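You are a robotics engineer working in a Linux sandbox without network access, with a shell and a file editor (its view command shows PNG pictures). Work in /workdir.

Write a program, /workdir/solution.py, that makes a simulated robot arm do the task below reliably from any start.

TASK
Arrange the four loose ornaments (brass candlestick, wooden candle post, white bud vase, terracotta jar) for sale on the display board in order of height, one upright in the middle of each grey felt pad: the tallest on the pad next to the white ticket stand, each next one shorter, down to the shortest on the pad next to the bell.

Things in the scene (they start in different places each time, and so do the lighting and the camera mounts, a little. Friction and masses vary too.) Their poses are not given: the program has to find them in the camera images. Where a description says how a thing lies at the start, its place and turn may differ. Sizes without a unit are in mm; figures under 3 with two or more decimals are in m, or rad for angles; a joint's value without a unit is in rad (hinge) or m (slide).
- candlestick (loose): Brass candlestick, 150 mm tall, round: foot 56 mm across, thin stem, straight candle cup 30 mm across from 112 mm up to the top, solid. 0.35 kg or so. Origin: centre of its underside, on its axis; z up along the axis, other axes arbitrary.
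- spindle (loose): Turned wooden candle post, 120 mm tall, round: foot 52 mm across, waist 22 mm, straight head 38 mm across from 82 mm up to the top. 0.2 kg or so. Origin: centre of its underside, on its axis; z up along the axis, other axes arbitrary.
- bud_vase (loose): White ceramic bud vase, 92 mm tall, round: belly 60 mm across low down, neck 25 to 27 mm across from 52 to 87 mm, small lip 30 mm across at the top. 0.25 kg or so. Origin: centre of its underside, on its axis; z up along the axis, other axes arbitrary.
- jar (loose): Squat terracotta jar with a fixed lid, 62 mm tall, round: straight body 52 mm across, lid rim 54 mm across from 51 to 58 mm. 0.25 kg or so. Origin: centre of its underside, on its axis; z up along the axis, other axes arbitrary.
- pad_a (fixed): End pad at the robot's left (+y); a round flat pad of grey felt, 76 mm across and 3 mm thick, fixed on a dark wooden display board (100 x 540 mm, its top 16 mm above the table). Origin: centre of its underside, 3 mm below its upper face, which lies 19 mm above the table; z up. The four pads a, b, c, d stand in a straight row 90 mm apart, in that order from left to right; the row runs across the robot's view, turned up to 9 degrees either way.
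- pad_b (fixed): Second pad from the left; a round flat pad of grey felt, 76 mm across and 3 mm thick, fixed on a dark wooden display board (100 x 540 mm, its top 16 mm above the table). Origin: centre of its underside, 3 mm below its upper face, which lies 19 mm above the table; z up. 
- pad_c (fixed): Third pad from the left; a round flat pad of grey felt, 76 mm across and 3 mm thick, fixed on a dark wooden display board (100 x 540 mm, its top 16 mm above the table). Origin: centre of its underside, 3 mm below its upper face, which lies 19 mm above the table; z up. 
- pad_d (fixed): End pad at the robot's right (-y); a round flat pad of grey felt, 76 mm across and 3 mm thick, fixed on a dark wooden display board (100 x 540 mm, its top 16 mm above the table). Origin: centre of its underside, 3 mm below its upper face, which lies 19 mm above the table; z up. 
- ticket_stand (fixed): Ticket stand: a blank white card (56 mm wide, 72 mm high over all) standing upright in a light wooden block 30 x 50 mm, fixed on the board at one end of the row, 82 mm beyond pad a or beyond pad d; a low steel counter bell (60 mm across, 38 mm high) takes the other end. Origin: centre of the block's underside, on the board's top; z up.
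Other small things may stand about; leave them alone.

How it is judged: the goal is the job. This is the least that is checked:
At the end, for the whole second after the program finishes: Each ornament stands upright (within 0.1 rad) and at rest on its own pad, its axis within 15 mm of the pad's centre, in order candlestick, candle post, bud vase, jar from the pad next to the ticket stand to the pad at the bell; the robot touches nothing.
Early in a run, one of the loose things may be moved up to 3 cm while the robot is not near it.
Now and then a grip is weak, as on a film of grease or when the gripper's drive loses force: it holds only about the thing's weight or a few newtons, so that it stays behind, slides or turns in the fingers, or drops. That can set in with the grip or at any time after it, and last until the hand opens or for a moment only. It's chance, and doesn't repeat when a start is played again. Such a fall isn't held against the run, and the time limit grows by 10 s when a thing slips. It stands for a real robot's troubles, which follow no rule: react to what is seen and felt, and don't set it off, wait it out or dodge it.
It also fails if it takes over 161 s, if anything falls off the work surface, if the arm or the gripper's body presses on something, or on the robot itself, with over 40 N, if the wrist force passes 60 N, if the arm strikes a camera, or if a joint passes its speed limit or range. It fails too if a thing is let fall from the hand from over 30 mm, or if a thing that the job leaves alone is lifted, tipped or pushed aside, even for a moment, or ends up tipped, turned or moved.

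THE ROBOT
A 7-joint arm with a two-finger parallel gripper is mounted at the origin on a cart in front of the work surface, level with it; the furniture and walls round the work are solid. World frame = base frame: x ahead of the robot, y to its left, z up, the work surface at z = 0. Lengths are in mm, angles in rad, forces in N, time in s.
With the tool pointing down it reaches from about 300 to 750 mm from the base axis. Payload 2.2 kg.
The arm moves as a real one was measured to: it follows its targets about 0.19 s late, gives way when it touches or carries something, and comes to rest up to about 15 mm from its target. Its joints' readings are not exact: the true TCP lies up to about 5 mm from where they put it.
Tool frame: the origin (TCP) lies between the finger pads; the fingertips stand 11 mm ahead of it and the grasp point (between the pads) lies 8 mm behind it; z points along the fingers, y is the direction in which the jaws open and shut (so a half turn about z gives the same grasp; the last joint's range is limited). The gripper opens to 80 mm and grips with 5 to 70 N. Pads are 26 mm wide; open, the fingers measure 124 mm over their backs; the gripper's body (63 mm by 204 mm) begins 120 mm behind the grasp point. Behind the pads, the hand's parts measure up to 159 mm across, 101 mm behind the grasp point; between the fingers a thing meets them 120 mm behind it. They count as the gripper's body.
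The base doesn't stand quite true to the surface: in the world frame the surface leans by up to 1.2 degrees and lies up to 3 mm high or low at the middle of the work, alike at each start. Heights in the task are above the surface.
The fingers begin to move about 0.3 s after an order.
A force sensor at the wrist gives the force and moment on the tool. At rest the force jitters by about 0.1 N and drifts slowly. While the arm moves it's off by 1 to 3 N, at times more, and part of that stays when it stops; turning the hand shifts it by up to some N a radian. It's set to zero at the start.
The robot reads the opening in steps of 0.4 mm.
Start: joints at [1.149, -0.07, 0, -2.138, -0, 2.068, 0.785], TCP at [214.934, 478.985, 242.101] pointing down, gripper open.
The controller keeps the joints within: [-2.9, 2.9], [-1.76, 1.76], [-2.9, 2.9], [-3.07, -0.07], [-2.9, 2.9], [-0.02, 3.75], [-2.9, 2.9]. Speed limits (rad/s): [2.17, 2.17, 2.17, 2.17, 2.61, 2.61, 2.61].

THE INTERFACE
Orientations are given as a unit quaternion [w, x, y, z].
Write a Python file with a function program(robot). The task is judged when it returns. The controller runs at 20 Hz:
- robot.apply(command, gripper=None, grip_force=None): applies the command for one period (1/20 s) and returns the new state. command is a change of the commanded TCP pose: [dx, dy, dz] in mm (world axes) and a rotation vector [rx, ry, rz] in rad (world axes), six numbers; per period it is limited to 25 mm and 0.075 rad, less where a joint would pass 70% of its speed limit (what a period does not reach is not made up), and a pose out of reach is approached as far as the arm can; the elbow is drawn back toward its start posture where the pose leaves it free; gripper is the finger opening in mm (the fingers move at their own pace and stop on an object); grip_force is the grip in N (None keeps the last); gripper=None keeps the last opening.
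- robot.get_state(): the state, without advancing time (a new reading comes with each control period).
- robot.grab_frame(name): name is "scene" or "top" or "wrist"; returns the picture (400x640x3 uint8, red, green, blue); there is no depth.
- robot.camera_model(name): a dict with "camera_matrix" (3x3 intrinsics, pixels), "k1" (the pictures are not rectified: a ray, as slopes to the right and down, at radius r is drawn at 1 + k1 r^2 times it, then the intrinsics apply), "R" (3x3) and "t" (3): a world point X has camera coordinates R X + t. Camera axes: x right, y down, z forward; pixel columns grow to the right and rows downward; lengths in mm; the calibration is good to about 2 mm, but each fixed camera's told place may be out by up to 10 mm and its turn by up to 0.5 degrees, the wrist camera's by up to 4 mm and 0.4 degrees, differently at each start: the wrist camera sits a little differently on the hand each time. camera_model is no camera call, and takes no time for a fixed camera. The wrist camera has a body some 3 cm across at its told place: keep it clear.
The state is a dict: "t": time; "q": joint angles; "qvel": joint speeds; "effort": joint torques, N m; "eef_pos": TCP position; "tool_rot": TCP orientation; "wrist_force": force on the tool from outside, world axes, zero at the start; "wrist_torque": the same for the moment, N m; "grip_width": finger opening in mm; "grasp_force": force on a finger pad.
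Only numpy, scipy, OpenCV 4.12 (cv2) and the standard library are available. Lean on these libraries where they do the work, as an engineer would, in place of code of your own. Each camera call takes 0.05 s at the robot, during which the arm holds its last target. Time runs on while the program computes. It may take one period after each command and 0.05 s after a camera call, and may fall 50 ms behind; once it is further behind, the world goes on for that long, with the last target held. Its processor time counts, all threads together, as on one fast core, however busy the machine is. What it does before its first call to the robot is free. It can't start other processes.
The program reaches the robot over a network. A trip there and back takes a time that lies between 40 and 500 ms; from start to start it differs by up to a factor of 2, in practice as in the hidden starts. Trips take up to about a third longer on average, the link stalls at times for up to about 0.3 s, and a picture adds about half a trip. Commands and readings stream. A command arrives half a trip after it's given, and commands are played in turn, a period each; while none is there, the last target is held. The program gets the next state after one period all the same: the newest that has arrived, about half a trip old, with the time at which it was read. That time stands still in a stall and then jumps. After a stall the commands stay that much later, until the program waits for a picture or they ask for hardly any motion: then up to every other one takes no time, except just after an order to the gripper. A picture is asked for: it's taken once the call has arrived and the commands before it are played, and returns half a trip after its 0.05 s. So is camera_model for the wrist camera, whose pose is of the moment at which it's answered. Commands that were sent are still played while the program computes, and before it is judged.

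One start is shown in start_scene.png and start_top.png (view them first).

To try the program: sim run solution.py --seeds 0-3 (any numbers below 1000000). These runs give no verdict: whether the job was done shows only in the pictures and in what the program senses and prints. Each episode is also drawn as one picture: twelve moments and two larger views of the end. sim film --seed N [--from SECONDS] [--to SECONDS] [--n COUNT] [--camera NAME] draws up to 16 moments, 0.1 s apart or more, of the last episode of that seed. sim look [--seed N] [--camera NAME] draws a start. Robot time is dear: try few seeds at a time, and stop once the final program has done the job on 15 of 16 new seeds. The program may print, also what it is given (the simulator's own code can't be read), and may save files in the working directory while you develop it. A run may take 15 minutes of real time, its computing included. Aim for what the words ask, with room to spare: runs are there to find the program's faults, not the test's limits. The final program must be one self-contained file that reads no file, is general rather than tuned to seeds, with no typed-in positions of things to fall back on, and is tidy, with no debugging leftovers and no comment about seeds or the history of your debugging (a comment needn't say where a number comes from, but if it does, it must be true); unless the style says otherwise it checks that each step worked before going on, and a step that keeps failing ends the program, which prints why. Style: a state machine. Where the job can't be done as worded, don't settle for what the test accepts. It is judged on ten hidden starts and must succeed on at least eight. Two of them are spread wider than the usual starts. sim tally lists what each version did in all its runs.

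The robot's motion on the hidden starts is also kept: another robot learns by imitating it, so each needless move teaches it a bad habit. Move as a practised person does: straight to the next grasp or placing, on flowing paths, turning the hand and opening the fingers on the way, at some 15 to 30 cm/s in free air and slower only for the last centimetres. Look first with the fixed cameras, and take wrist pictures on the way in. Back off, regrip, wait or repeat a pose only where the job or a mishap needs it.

```bash
cd /workdir; ls -la; sim --help; sim run --help; sim film --help; sim look --help; nproc; python3 -c "import numpy, scipy, cv2; print(numpy.__version__, scipy.__version__, cv2.__version__)"
```

View /workdir/start_scene.png

View /workdir/start_top.png

```text
total 804
drwxr-xr-x  3 agent agent   4096 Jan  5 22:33 .
drwxr-xr-x 23 root  root    4096 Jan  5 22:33 ..
drwxr-xr-x  2 agent agent   4096 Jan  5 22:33 pics
-rw-r--r--  1 agent agent 395650 Jan  1  1970 start_scene.png
-rw-r--r--  1 agent agent 411525 Jan  1  1970 start_top.png
usage: sim [-h] {run,look,film,tally} ...

positional arguments:
  {run,look,film,tally}

options:
  -h, --help            show this help message and exit
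usage: sim run [-h] [--seeds SEEDS] [--film] program

positional arguments:
  program

options:
  -h, --help     show this help message and exit
  --seeds SEEDS
  --film
usage: sim film [-h] [--seed SEED] [--from START] [--to STOP] [--n N]
                [--camera CAMERA]

options:
  -h, --help       show this help message and exit
  --seed SEED
  --from START
  --to STOP
  --n N
  --camera CAMERA
usage: sim look [-h] [--seed SEED] [--camera CAMERA]

options:
  -h, --help       show this help message and exit
  --seed SEED
  --camera CAMERA
4
2.3.5 1.16.1 4.12.0
```

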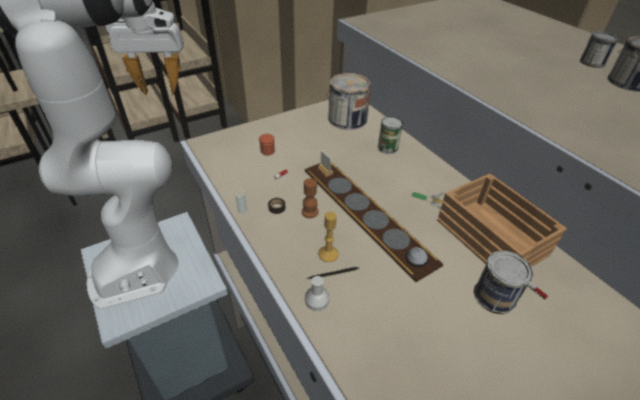

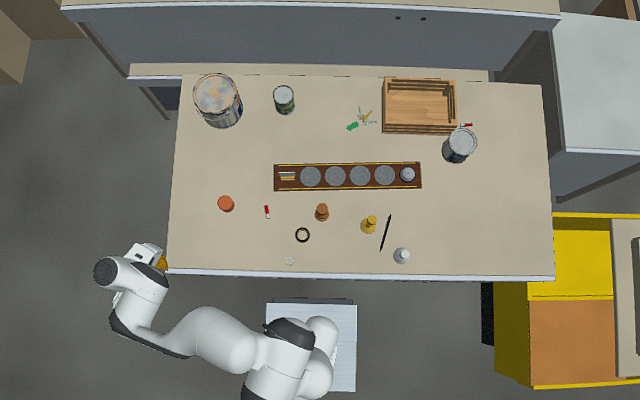

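```bash
cd /workdir; for s in 1 2 3 4 5 6; do sim look --seed $s --camera top; done; sim look --seed 1 --camera wrist;  sim look --seed 1; ls pics; sim tally
```

```text
picture: /workdir/pics/look_1.png
picture: /workdir/pics/look_2.png
picture: /workdir/pics/look_3.png
picture: /workdir/pics/look_4.png
picture: /workdir/pics/look_5.png
picture: /workdir/pics/look_6.png
picture: /workdir/pics/look_7.png
picture: /workdir/pics/look_8.png
look_1.png
look_2.png
look_3.png
look_4.png
look_5.png
look_6.png
look_7.png
look_8.png
no runs yet
```

```bash
cd /workdir; python3 -c "
import cv2,numpy as np
I=[cv2.imread(f'pics/look_{i}.png') for i in range(1,9)]
print([i.shape for i in I])
I=[cv2.resize(i,(640,400)) for i in I]
cv2.imwrite('m.png',np.vstack([np.hstack(I[i:i+2]) for i in range(0,8,2)]))"
```

View /workdir/m.png

```text
[(400, 640, 3), (400, 640, 3), (400, 640, 3), (400, 640, 3), (400, 640, 3), (400, 640, 3), (400, 640, 3), (400, 640, 3)]
```

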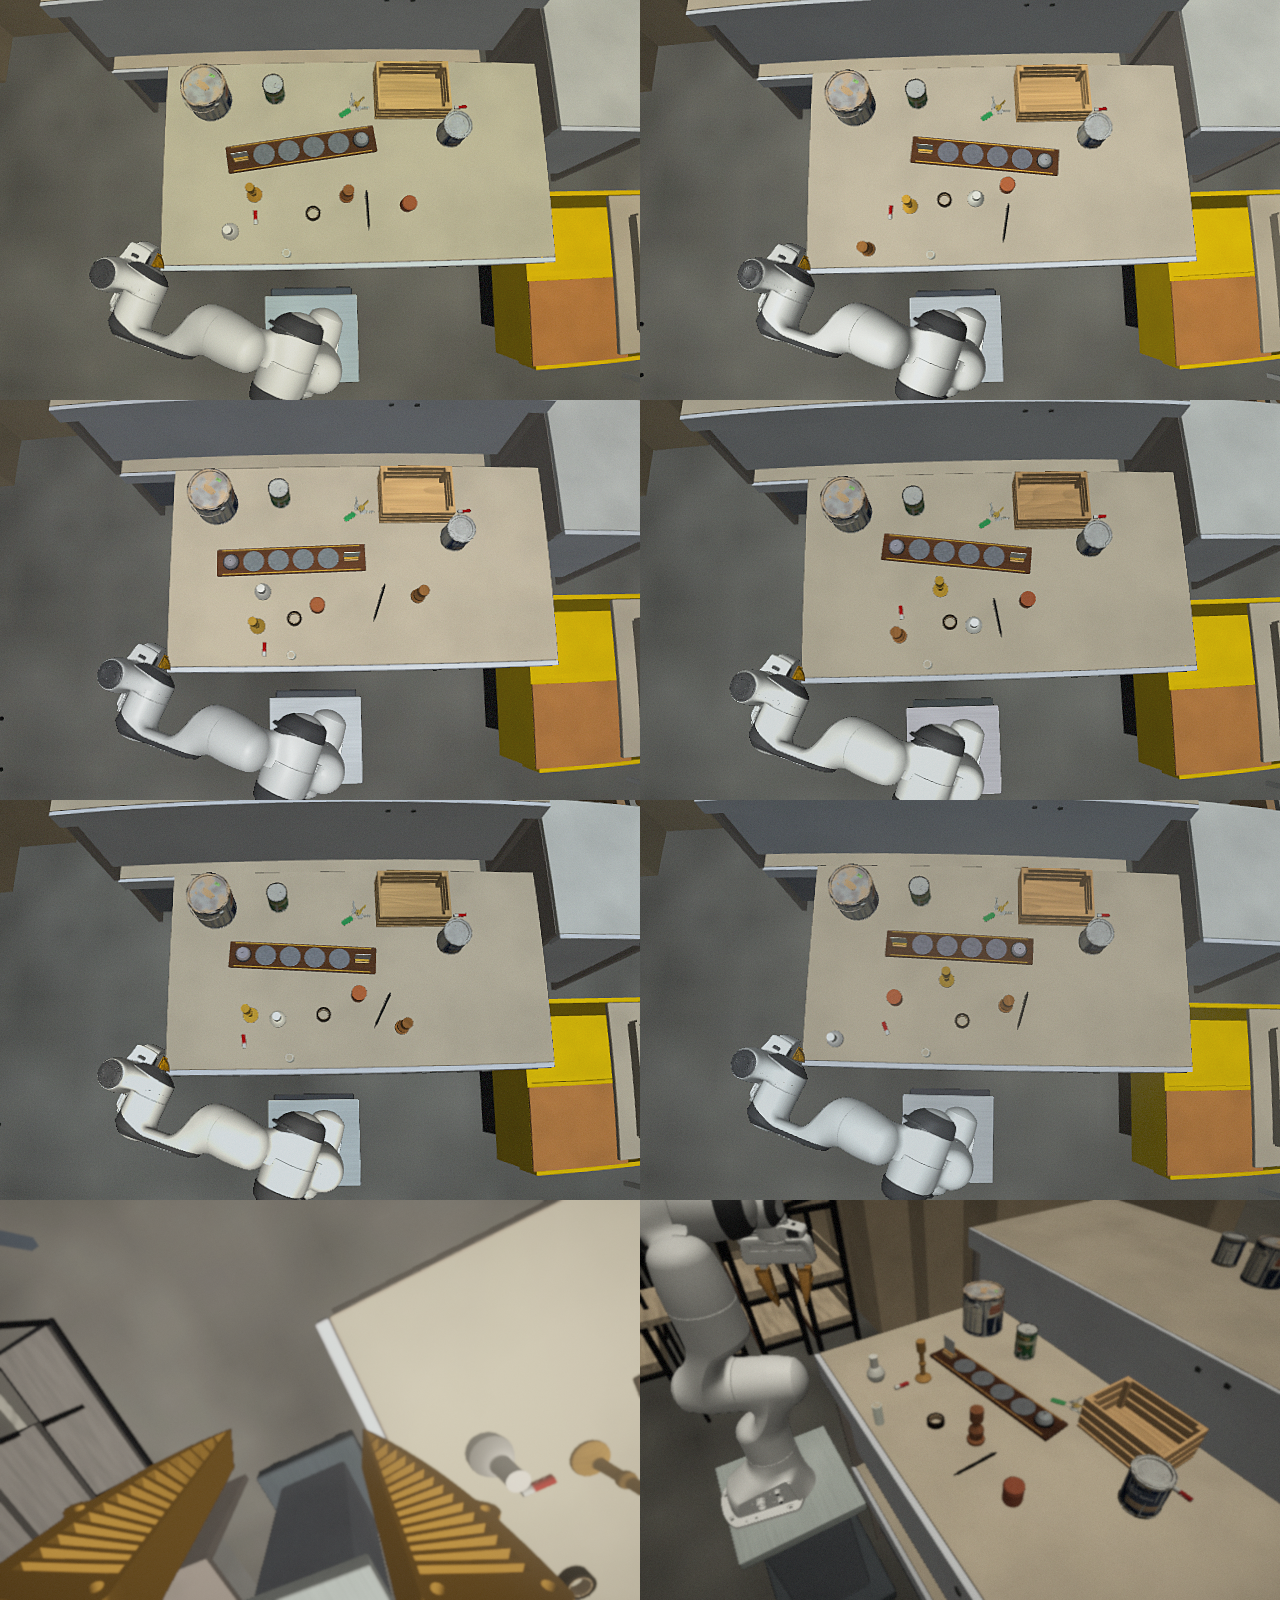

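```bash
cd /workdir; mkdir -p data; cat > probe0.py <<'E'
import pickle,time,os,numpy as np
def program(robot):
    d={'s':robot.get_state()}
    for n in('top','scene','wrist'):
        d[n]=robot.grab_frame(n); t1=robot.get_state()['t']; d[n+'_m']=robot.camera_model(n)
        print(n,t1,robot.get_state()['t'])
    pickle.dump(d,open('/workdir/data/s_%d.pkl'%time.time_ns(),'wb'))
    print(os.getcwd())
E
time sim run probe0.py --seeds 0-1; ls data; python3 -c "
import pickle,glob,numpy as np
np.set_printoptions(suppress=True,precision=4)
for f in sorted(glob.glob('data/s_*')):
  d=pickle.load(open(f,'rb'));print(d['s'])
  for n in('top','scene','wrist'):
    m=d[n+'_m'];print(n,m, -np.array(m['R']).T@m['t'])
"
```

```text
seed 0: ran (2.09 s)
  peaks (forces smoothed over 0.04 s; joint_speed as a share of its limit): {'wrist_N': 0.04, 'joint_speed': 0.0}
  printed:
    top 0.175 0.175
    scene 0.3917 0.3917
    wrist 0.6167 0.7333
    /workdir
seed 1: ran (2.07 s)
  peaks (forces smoothed over 0.04 s; joint_speed as a share of its limit): {'wrist_N': 0.04, 'joint_speed': 0.0}
  printed:
    top 0.1583 0.1583
    scene 0.3917 0.3917
    wrist 0.6 0.7167
    /workdir
2 run
s_1799188731674253837.pkl
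s_1799188732484825044.pkl
{'t': 0.0, 'q': array([ 1.149 , -0.0683,  0.    , -2.1393,  0.    ,  2.0675,  0.785 ]), 'qvel': array([-0.0014,  0.0004,  0.0028,  0.003 ,  0.002 ,  0.0017,  0.0006]), 'effort': array([  0.097 , -27.9624,   0.1699,  23.157 ,   0.6297,   2.5319,
         0.163 ]), 'eef_pos': array([214.6037, 478.2491, 240.4715]), 'tool_rot': array([ 0.001 ,  0.8395,  0.5434, -0.0015]), 'wrist_force': array([0., 0., 0.]), 'wrist_torque': array([ 0.0022, -0.005 ,  0.0015]), 'grasp_force': 0.0, 'grip_width': 80.591}
top {'camera_matrix': array([[491.5835,   0.    , 314.8584],
       [  0.    , 491.5835, 198.4229],
       [  0.    ,   0.    ,   1.    ]]), 'k1': -0.14567344263661502, 'R': array([[-0.0189, -0.9998,  0.0046],
       [-0.9859,  0.0179, -0.1665],
       [ 0.1664, -0.0077, -0.986 ]]), 't': array([   2.2366,  472.8674, 1662.1887])} [ 189.5815    6.5417 1717.7008]
scene {'camera_matrix': array([[410.9552,   0.    , 317.015 ],
       [  0.    , 410.9552, 200.7062],
       [  0.    ,   0.    ,   1.    ]]), 'k1': -0.010564750893905826, 'R': array([[ 0.8447, -0.5352,  0.0037],
       [-0.3527, -0.5618, -0.7483],
       [ 0.4025,  0.6308, -0.6633]]), 't': array([-440.6414,  214.9601, 1050.7969])} [  25.0565 -777.9183  859.5127]
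wrist {'camera_matrix': array([[322.6184,   0.    , 320.9653],
       [  0.    , 322.6184, 200.218 ],
       [  0.    ,   0.    ,   1.    ]]), 'k1': -0.03251381048343639, 'R': array([[ 0.9127, -0.4086,  0.0004],
       [-0.3927, -0.8769,  0.2771],
       [-0.1129, -0.253 , -0.9608]]), 't': array([-13.7515, 466.9394, 565.6441])} [259.7717 546.9875 414.1233]
{'t': 0.0, 'q': array([ 1.149 , -0.0683,  0.    , -2.1393, -0.    ,  2.0675,  0.785 ]), 'qvel': array([-0.0016, -0.0003, -0.0007,  0.0015,  0.0018,  0.003 ,  0.0001]), 'effort': array([  0.0869, -28.0378,   0.1337,  23.0673,   0.5626,   2.503 ,
         0.1642]), 'eef_pos': array([214.6032, 478.2486, 240.4729]), 'tool_rot': array([ 0.001 ,  0.8395,  0.5434, -0.0015]), 'wrist_force': array([0., 0., 0.]), 'wrist_torque': array([-0.0015, -0.001 , -0.0022]), 'grasp_force': 0.0, 'grip_width': 80.591}
top {'camera_matrix': array([[491.5835,   0.    , 314.8584],
       [  0.    , 491.5835, 198.4229],
       [  0.    ,   0.    ,   1.    ]]), 'k1': -0.14567344263661502, 'R': array([[-0.0003, -1.    ,  0.0078],
       [-0.9828, -0.0012, -0.1847],
       [ 0.1847, -0.0077, -0.9828]]), 't': array([   2.4396,  510.1254, 1659.7208])} [ 194.7242   15.7689 1725.3234]
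scene {'camera_matrix': array([[410.9552,   0.    , 317.015 ],
       [  0.    , 410.9552, 200.7062],
       [  0.    ,   0.    ,   1.    ]]), 'k1': -0.010564750893905826, 'R': array([[ 0.8412, -0.5403, -0.0216],
       [-0.3743, -0.5529, -0.7444],
       [ 0.3903,  0.6343, -0.6673]]), 't': array([-418.2965,  202.4925, 1077.4401])} [   7.1505 -797.4643  860.7276]
wrist {'camera_matrix': array([[322.6184,   0.    , 320.9653],
       [  0.    , 322.6184, 200.218 ],
       [  0.    ,   0.    ,   1.    ]]), 'k1': -0.03251381048343639, 'R': array([[ 0.9127, -0.4086,  0.0004],
       [-0.3927, -0.8769,  0.2771],
       [-0.1129, -0.253 , -0.9608]]), 't': array([-13.753 , 466.9384, 565.6476])} [259.773  546.9868 414.1271]

real	0m5.317s
user	0m0.031s
sys	0m0.008s
```

```bash
cd /workdir; sed -i '/print/d' probe0.py; sim run probe0.py --seeds 2-23 | grep -c ran; python3 -c "
import pickle,glob,numpy as np,cv2,os
from scipy.spatial.transform import Rotation as Ro
np.set_printoptions(suppress=True,precision=4)
fs=sorted(glob.glob('data/s_*'));T=[];S=[]
for f in fs:
  d=pickle.load(open(f,'rb'))
  T.append(cv2.resize(d['top'][110:290,150:500,::-1],None,fx=1.5,fy=1.5,interpolation=cv2.INTER_CUBIC))
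  S.append(cv2.resize(d['scene'][100:400,150:500,::-1],None,fx=1,fy=1,interpolation=cv2.INTER_CUBIC))
s=d['s'];m=d['wrist_m'];R=Ro.from_quat(s['tool_rot'],scalar_first=True).as_matrix()
print(R, R.T@(-m['R'].T@m['t']-s['eef_pos']), R.T@m['R'].T)
cv2.imwrite('m.png',np.vstack([np.hstack(T[i:i+4]) for i in range(0,24,4)]))
cv2.imwrite('m2.png',np.vstack([np.hstack(S[i:i+6]) for i in range(0,24,6)]))
d=pickle.load(open(fs[0],'rb'))
cv2.imwrite('m3.png',np.vstack([cv2.resize(d['top'][150:280,200:440,::-1],None,fx=6,fy=6,interpolation=cv2.INTER_CUBIC),cv2.resize(d['scene'][125:320,210:450,::-1],None,fx=6,fy=6,interpolation=cv2.INTER_CUBIC)]))
"
```

View /workdir/m.png

View /workdir/m2.png

View /workdir/m3.png

```text
22
[[ 0.4094  0.9124 -0.0015]
 [ 0.9124 -0.4094 -0.0033]
 [-0.0036  0.     -1.    ]] [  80.5832   13.067  -173.9419] [[ 0.0009 -0.9618 -0.2736]
 [ 1.      0.0007  0.0006]
 [-0.0004 -0.2736  0.9618]]
```

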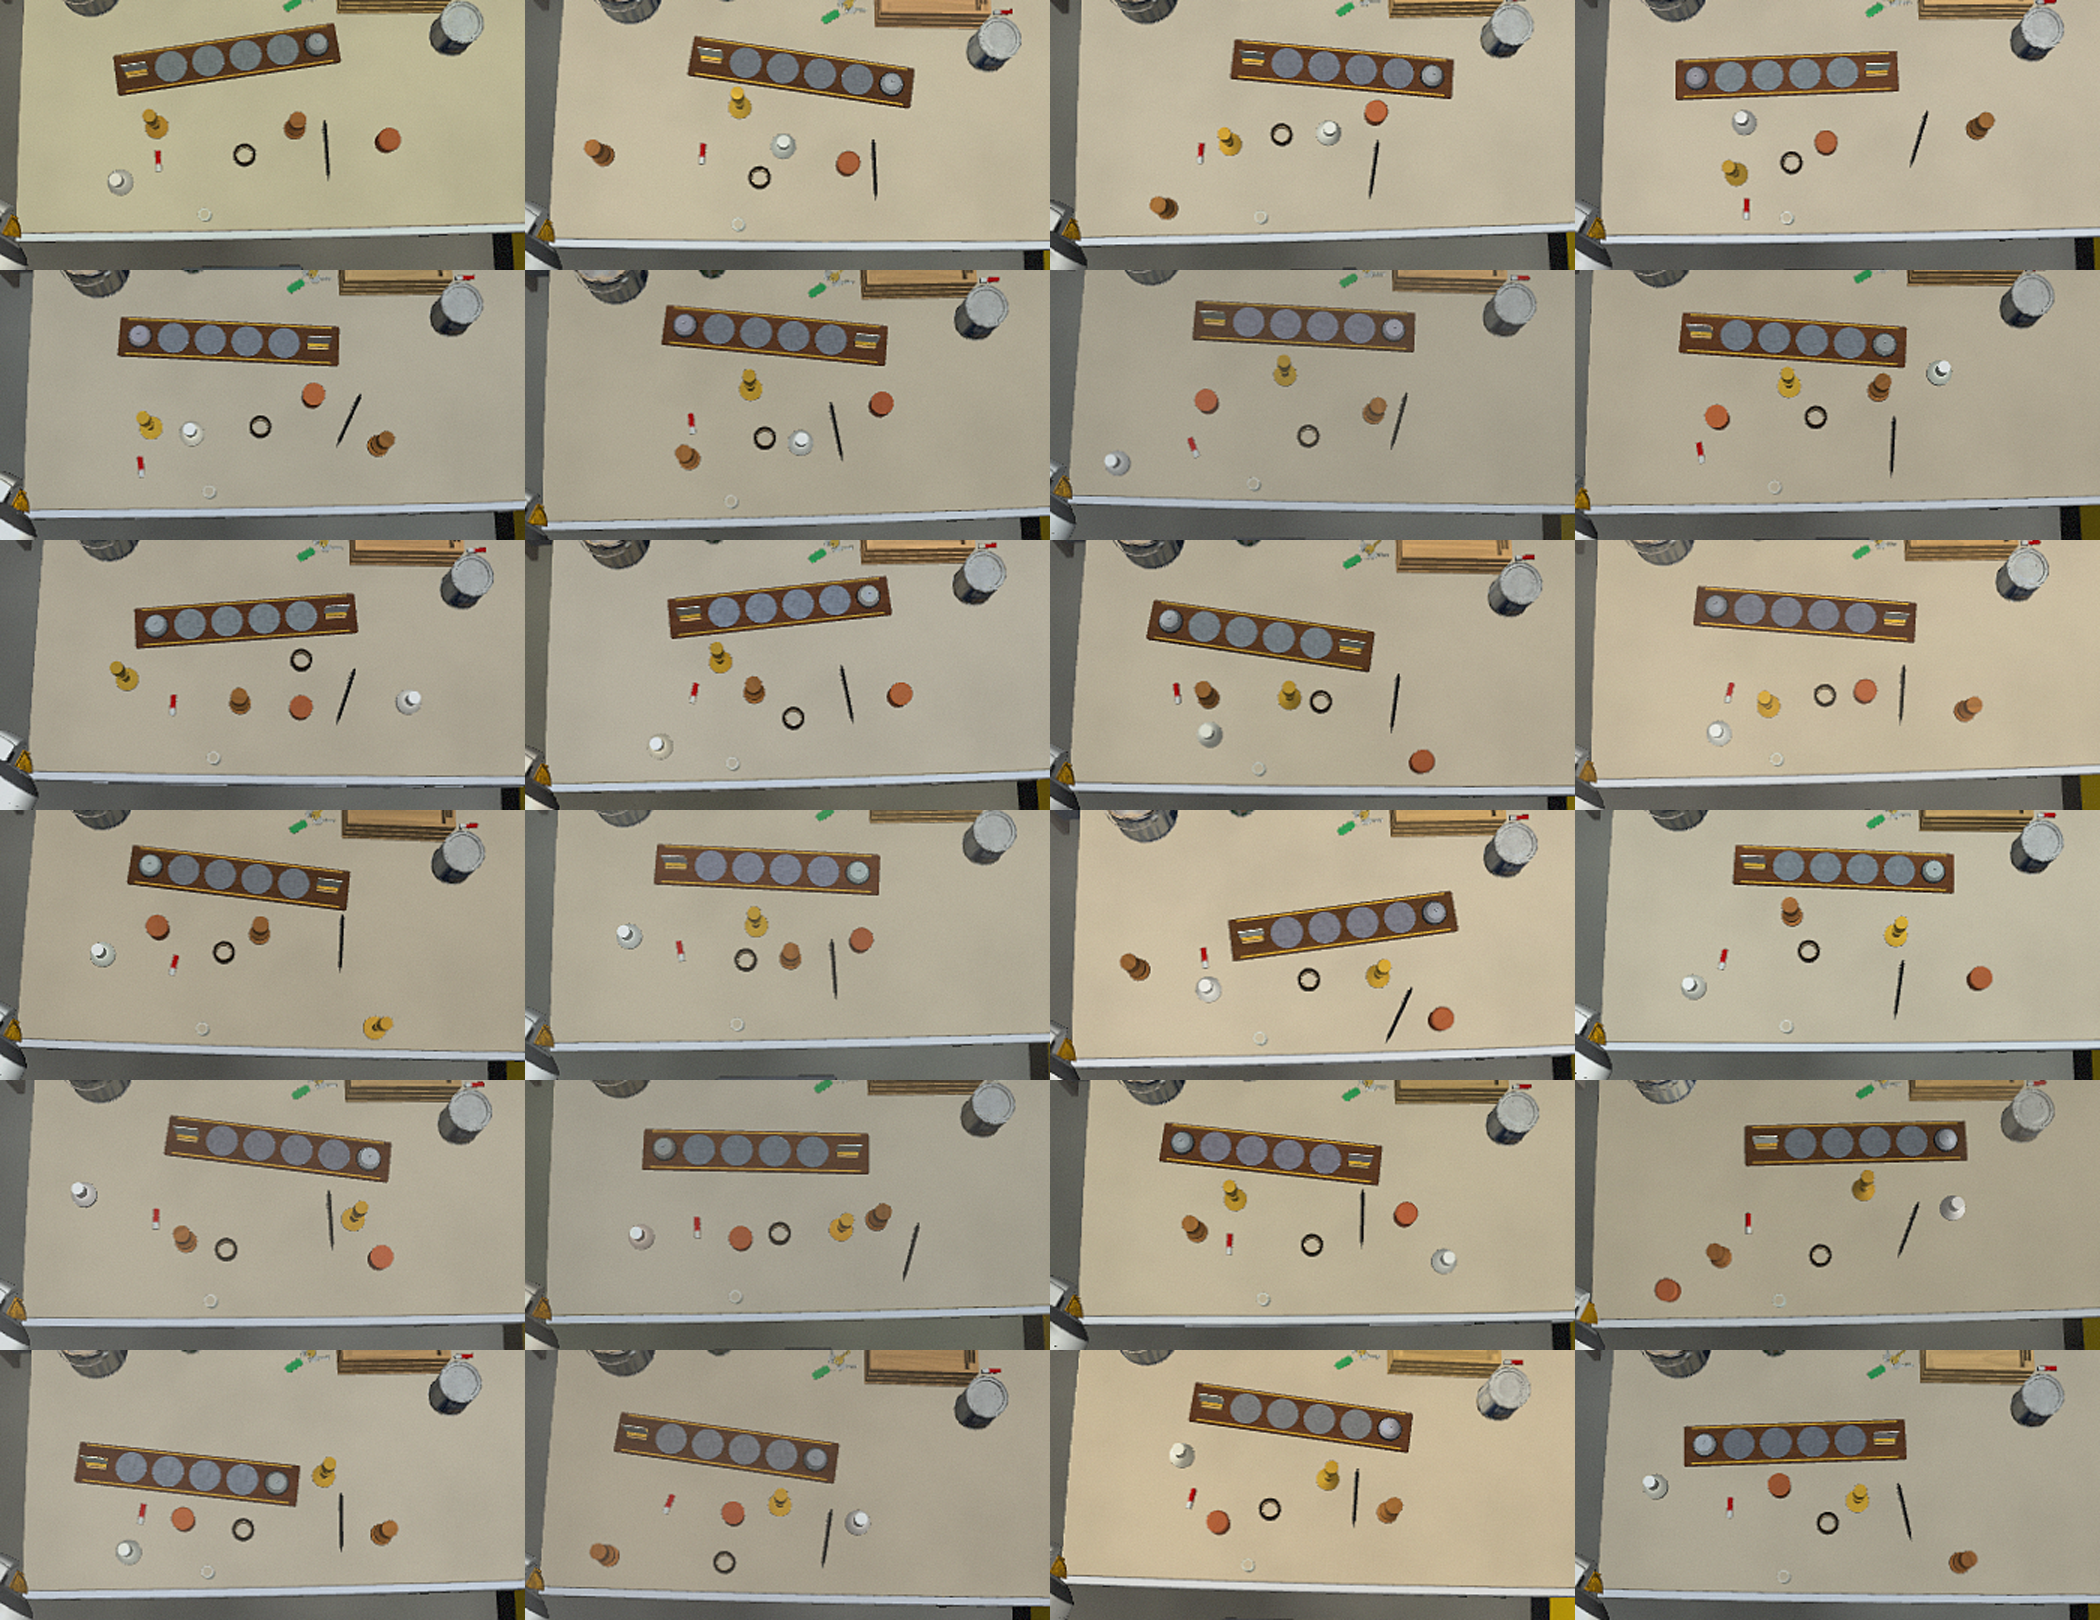

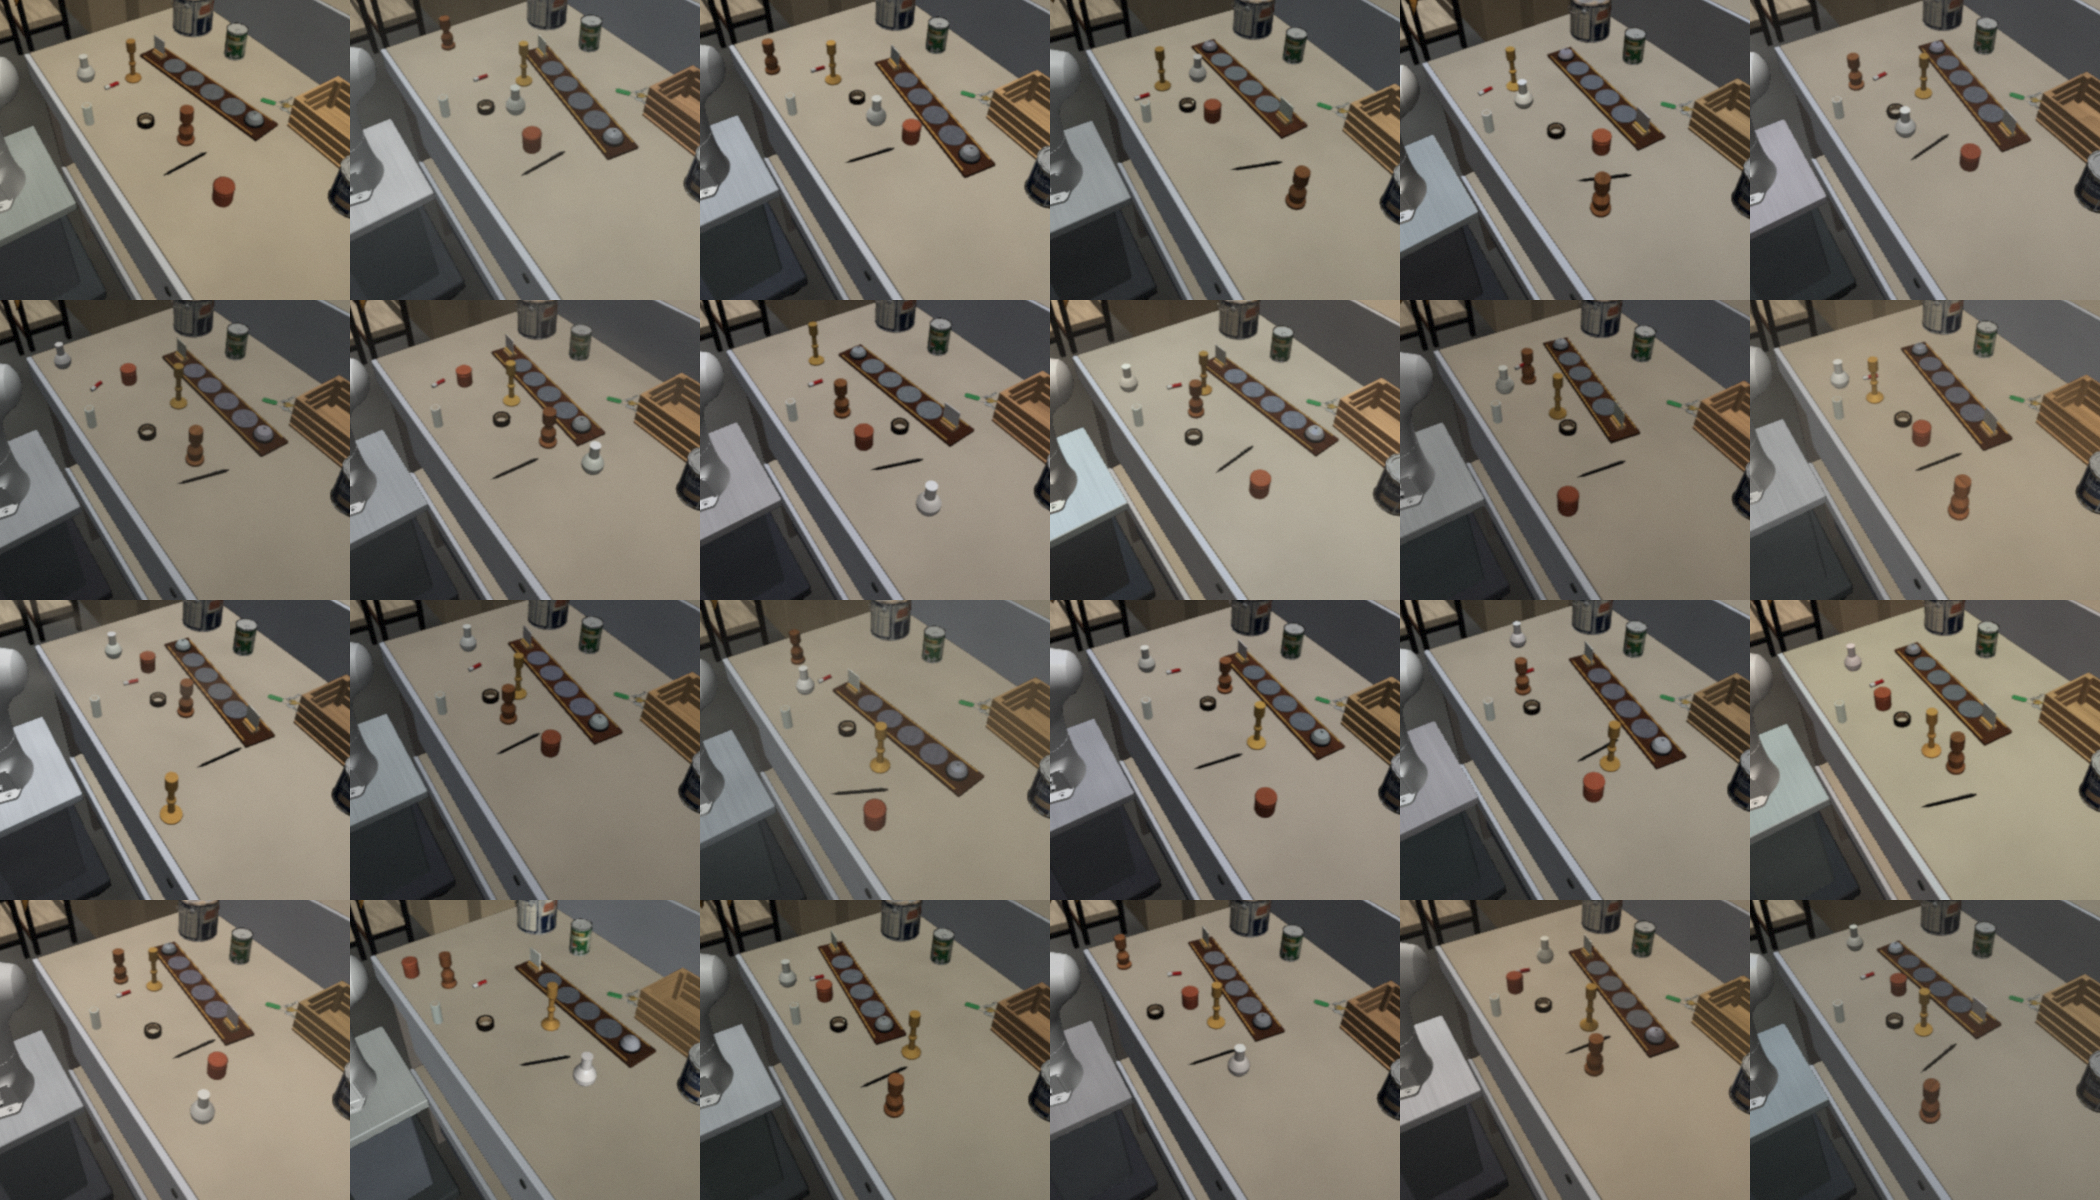

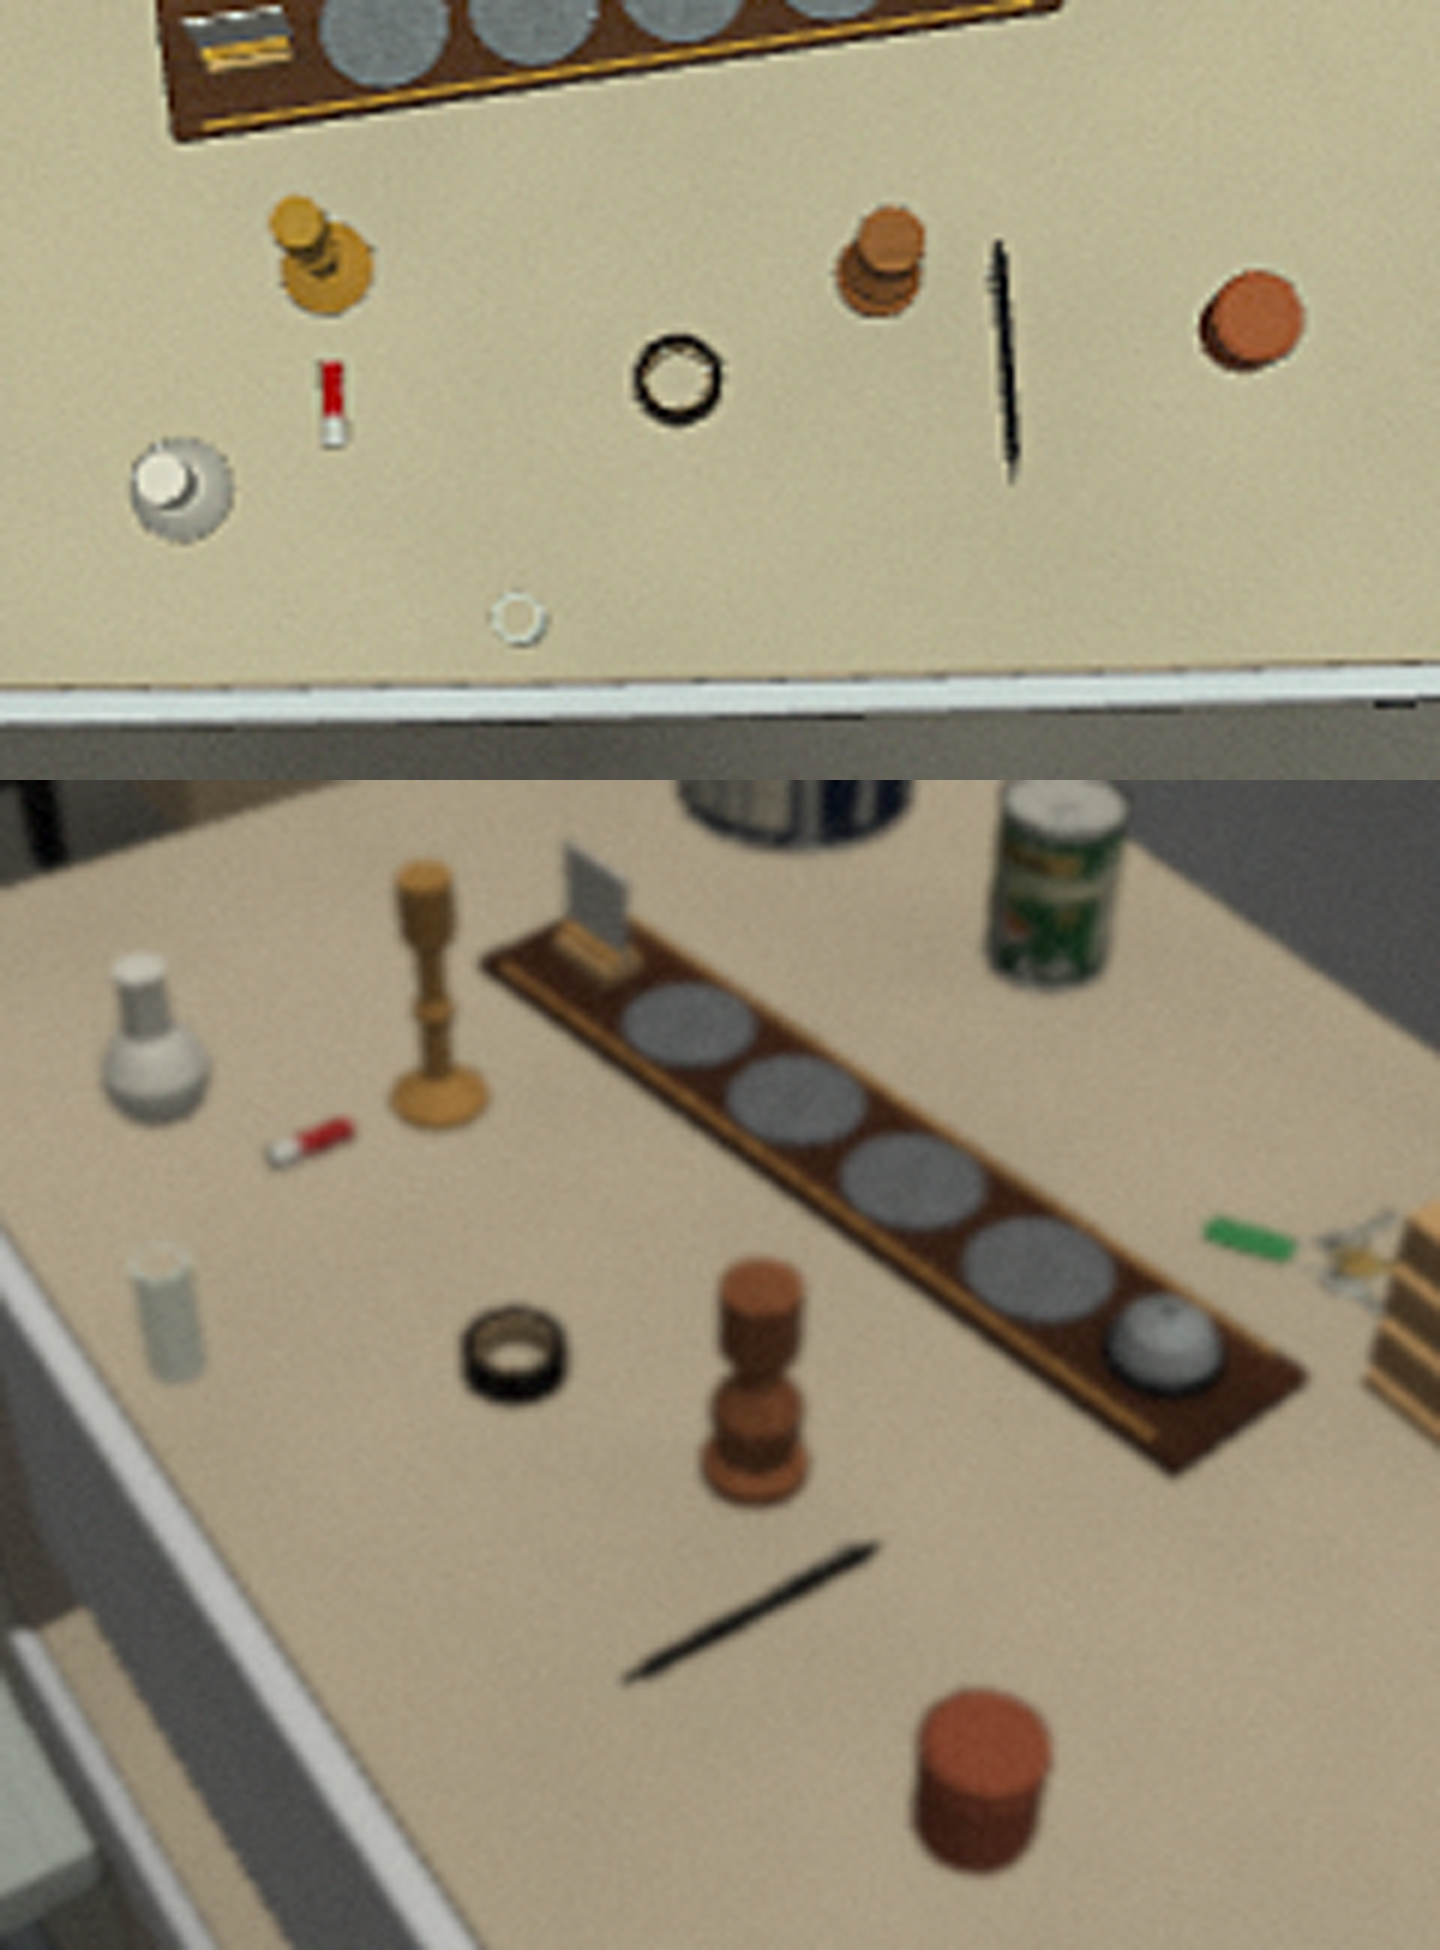

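```bash
cd /workdir; cat > t1.py <<'E'
import pickle,glob,numpy as np,cv2
np.set_printoptions(suppress=True,precision=2,linewidth=200)
def proj(m,X):
    c=X@m['R'].T+m['t'];s=c[...,:2]/c[...,2:];s=s*(1+m['k1']*(s**2).sum(-1,keepdims=True));K=m['camera_matrix']
    return s*K[0,0]+K[:2,2]
xs=np.arange(150,850,2.);ys=np.arange(-600,600,2.)
G=np.stack(np.meshgrid(xs,ys,indexing='ij'),-1)
O=[]
for f in sorted(glob.glob('data/s_*')):
    d=pickle.load(open(f,'rb'))
    uv=proj(d['top_m'],np.dstack([G,np.full(G.shape[:2],19.)])).astype('f4')
    im=cv2.remap(d['top'],uv,None,cv2.INTER_LINEAR)
    tab=np.median(im[60:300,80:520].reshape(-1,3),0)
    L=np.log((im+4.)/(tab+4))
    lum=L.mean(2);a=L[...,0]-L[...,1];b=L[...,1]-L[...,2]
    fg=((np.abs(lum)>.25)|(cv2.GaussianBlur(np.hypot(a,b),(0,0),1)>.08)).astype('u1')
    fg=cv2.morphologyEx(fg,cv2.MORPH_OPEN,cv2.getStructuringElement(cv2.MORPH_ELLIPSE,(13,13)))
    n,l,st,c=cv2.connectedComponentsWithStats(fg)
    print(f[-10:],tab)
    for i in range(1,n):
        if 300<st[i,4]<1500 and 250<150+2*c[i,1]<650:
            k=l==i;print('   ',np.array([150+2*c[i,1],-600+2*c[i,0]]).round(),st[i,4],np.array([np.median(v[k]) for v in(lum,a,b)]), round(np.degrees(np.arctan2(np.median(b[k]),np.median(a[k])))))
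    O.append(np.clip(np.dstack([128-b*400,128+lum*200,128+a*300]),0,255).astype('u1'))
cv2.imwrite('m.png',np.vstack([np.hstack(O[i:i+3]) for i in range(12,24,3)]))
E
python3 t1.py
```

View /workdir/m.png

```text
253837.pkl [185. 179. 147.]
    [366. 292.] 605 [-0.07 -0.03 -0.1 ] -105
    [ 454. -335.] 792 [-0.61  0.49  0.32] 33
    [ 492. -119.] 726 [-0.69  0.36  0.39] 47
    [502. 211.] 854 [-0.54  0.22  0.73] 73
825044.pkl [192. 183. 158.]
    [ 444. -174.] 722 [-0.59  0.47  0.31] 34
    [469. 412.] 863 [-0.65  0.32  0.38] 50
    [485. -22.] 611 [-0.08 -0.08 -0.08] -134
    [587.  83.] 897 [-0.41  0.15  0.75] 79
596045.pkl [191. 182. 159.]
    [334. 314.] 752 [-0.59  0.3   0.45] 57
    [487. 159.] 844 [-0.4   0.19  0.82] 77
    [501. -82.] 602 [ 0.04 -0.06 -0.07] -130
    [ 548. -196.] 785 [-0.5   0.5   0.34] 34
948959.pkl [192. 182. 160.]
    [402. 194.] 793 [-0.54  0.16  0.74] 78
    [473. -22.] 716 [-0.55  0.46  0.34] 36
    [ 509. -392.] 853 [-0.76  0.29  0.4 ] 54
    [522. 172.] 627 [-0.18 -0.05 -0.09] -121
576884.pkl [170. 165. 148.]
    [ 401. -327.] 799 [-0.68  0.32  0.47] 56
    [457. 223.] 871 [-0.35  0.16  0.87] 79
    [ 522. -170.] 781 [-0.49  0.49  0.38] 38
288135.pkl [170. 164. 144.]
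    [395. 186.] 700 [-0.56  0.32  0.42] 52
    [419. -76.] 599 [ 0.02 -0.06 -0.1 ] -122
    [ 504. -270.] 784 [-0.59  0.53  0.28] 28
    [558.  36.] 868 [-0.44  0.17  0.83] 78
276636.pkl [165. 159. 141.]
    [334. 402.] 667 [-0.04 -0.06 -0.11] -116
    [ 476. -204.] 731 [-0.48  0.22  0.24] 47
    [489. 198.] 754 [-0.4   0.44  0.21] 26
    [567.  13.] 867 [-0.36  0.13  0.54] 77
446323.pkl [173. 165. 145.]
    [461. 213.] 749 [-0.48  0.51  0.37] 36
    [ 528. -168.] 781 [-0.68  0.32  0.43] 54
    [540.  46.] 869 [-0.33  0.14  0.83] 80
    [ 563. -310.] 690 [ 0.   -0.08 -0.06] -142
653715.pkl [171. 165. 147.]
    [ 429. -120.] 723 [-0.57  0.5   0.31] 32
    [442.  25.] 698 [-0.64  0.32  0.47] 56
    [ 447. -380.] 549 [ 0.1  -0.04 -0.08] -118
    [500. 303.] 927 [-0.43  0.16  0.79] 79
981917.pkl [177. 171. 155.]
    [ 449. -326.] 808 [-0.52  0.47  0.35] 37
    [468.  21.] 731 [-0.66  0.33  0.44] 53
    [547. 101.] 891 [-0.51  0.18  0.87] 78
622484.pkl [179. 171. 149.]
    [ 303. -296.] 744 [-0.63  0.51  0.32] 32
    [355. 198.] 454 [-0.15 -0.05 -0.07] -130
    [453.  12.] 803 [-0.49  0.17  0.79] 78
    [453. 206.] 757 [-0.66  0.3   0.41] 54
070783.pkl [198. 185. 158.]
    [360. 223.] 635 [ 0.03 -0.07 -0.1 ] -123
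    [ 401. -369.] 787 [-0.53  0.27  0.27] 45
    [425. 107.] 776 [-0.32  0.15  0.63] 77
    [ 451. -125.] 721 [-0.47  0.44  0.24] 29
789985.pkl [171. 163. 143.]
    [ 311. -319.] 851 [-0.33  0.19  0.75] 76
    [470. 336.] 655 [ 0.06 -0.08 -0.07] -138
    [535. -39.] 748 [-0.63  0.32  0.41] 52
    [539. 207.] 767 [-0.55  0.46  0.33] 36
614662.pkl [178. 171. 151.]
    [469. -37.] 683 [-0.53  0.26  0.27] 46
    [ 505. -204.] 738 [-0.5   0.41  0.22] 28
    [526. 346.] 679 [ 0.02 -0.07 -0.09] -126
    [552.  44.] 859 [-0.33  0.14  0.62] 77
310722.pkl [200. 187. 160.]
    [ 330. -329.] 749 [-0.59  0.51  0.33] 33
    [410. 210.] 635 [ 0.05 -0.06 -0.1 ] -120
    [ 438. -188.] 839 [-0.43  0.16  0.82] 79
    [466. 384.] 842 [-0.76  0.3   0.4 ] 53
713422.pkl [189. 182. 161.]
    [ 401. -388.] 788 [-0.58  0.49  0.34] 35
    [ 514. -193.] 912 [-0.34  0.16  0.87] 80
    [564.  61.] 801 [-0.56  0.33  0.41] 51
284083.pkl [175. 169. 150.]
    [ 395. -308.] 763 [-0.39  0.46  0.19] 23
    [441. 149.] 716 [-0.46  0.26  0.24] 43
    [ 493. -251.] 892 [-0.31  0.17  0.58] 73
    [549. 391.] 701 [ 0.03 -0.03 -0.1 ] -106
635213.pkl [164. 159. 143.]
    [421.  74.] 703 [-0.46  0.43  0.23] 28
    [ 441. -162.] 819 [-0.31  0.18  0.59] 73
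    [ 464. -249.] 773 [-0.58  0.23  0.24] 46
924180.pkl [187. 176. 150.]
    [ 384. -333.] 658 [-0.05 -0.07 -0.1 ] -124
    [468. 255.] 781 [-0.62  0.3   0.44] 55
    [ 498. -248.] 770 [-0.54  0.55  0.31] 29
    [546. 162.] 892 [-0.47  0.17  0.85] 79
854768.pkl [166. 159. 137.]
    [319. 330.] 753 [-0.56  0.5   0.29] 30
    [400. 209.] 713 [-0.64  0.34  0.38] 48
    [ 506. -348.] 694 [-0.09 -0.03 -0.1 ] -105
    [ 561. -139.] 892 [-0.42  0.2   0.7 ] 74
907039.pkl [177. 170. 153.]
    [ 390. -323.] 781 [-0.56  0.32  0.44] 54
    [430. 151.] 709 [-0.41  0.43  0.27] 32
    [ 536. -188.] 882 [-0.39  0.17  0.74] 77
498929.pkl [167. 159. 140.]
    [351. 382.] 790 [-0.44  0.26  0.24] 43
    [ 441. -217.] 622 [-0.01 -0.04 -0.09] -111
    [457.  80.] 724 [-0.44  0.45  0.2 ] 23
    [484. -31.] 810 [-0.28  0.17  0.62] 75
069814.pkl [198. 183. 152.]
    [397. 149.] 716 [-0.57  0.51  0.3 ] 31
    [ 434. -257.] 771 [-0.6   0.31  0.44] 55
    [ 513. -111.] 854 [-0.45  0.16  0.79] 79
392439.pkl [168. 162. 144.]
    [ 333. -346.] 765 [-0.65  0.35  0.4 ] 49
    [481. -97.] 822 [-0.34  0.17  0.87] 79
    [512.  92.] 756 [-0.59  0.51  0.35] 35
```

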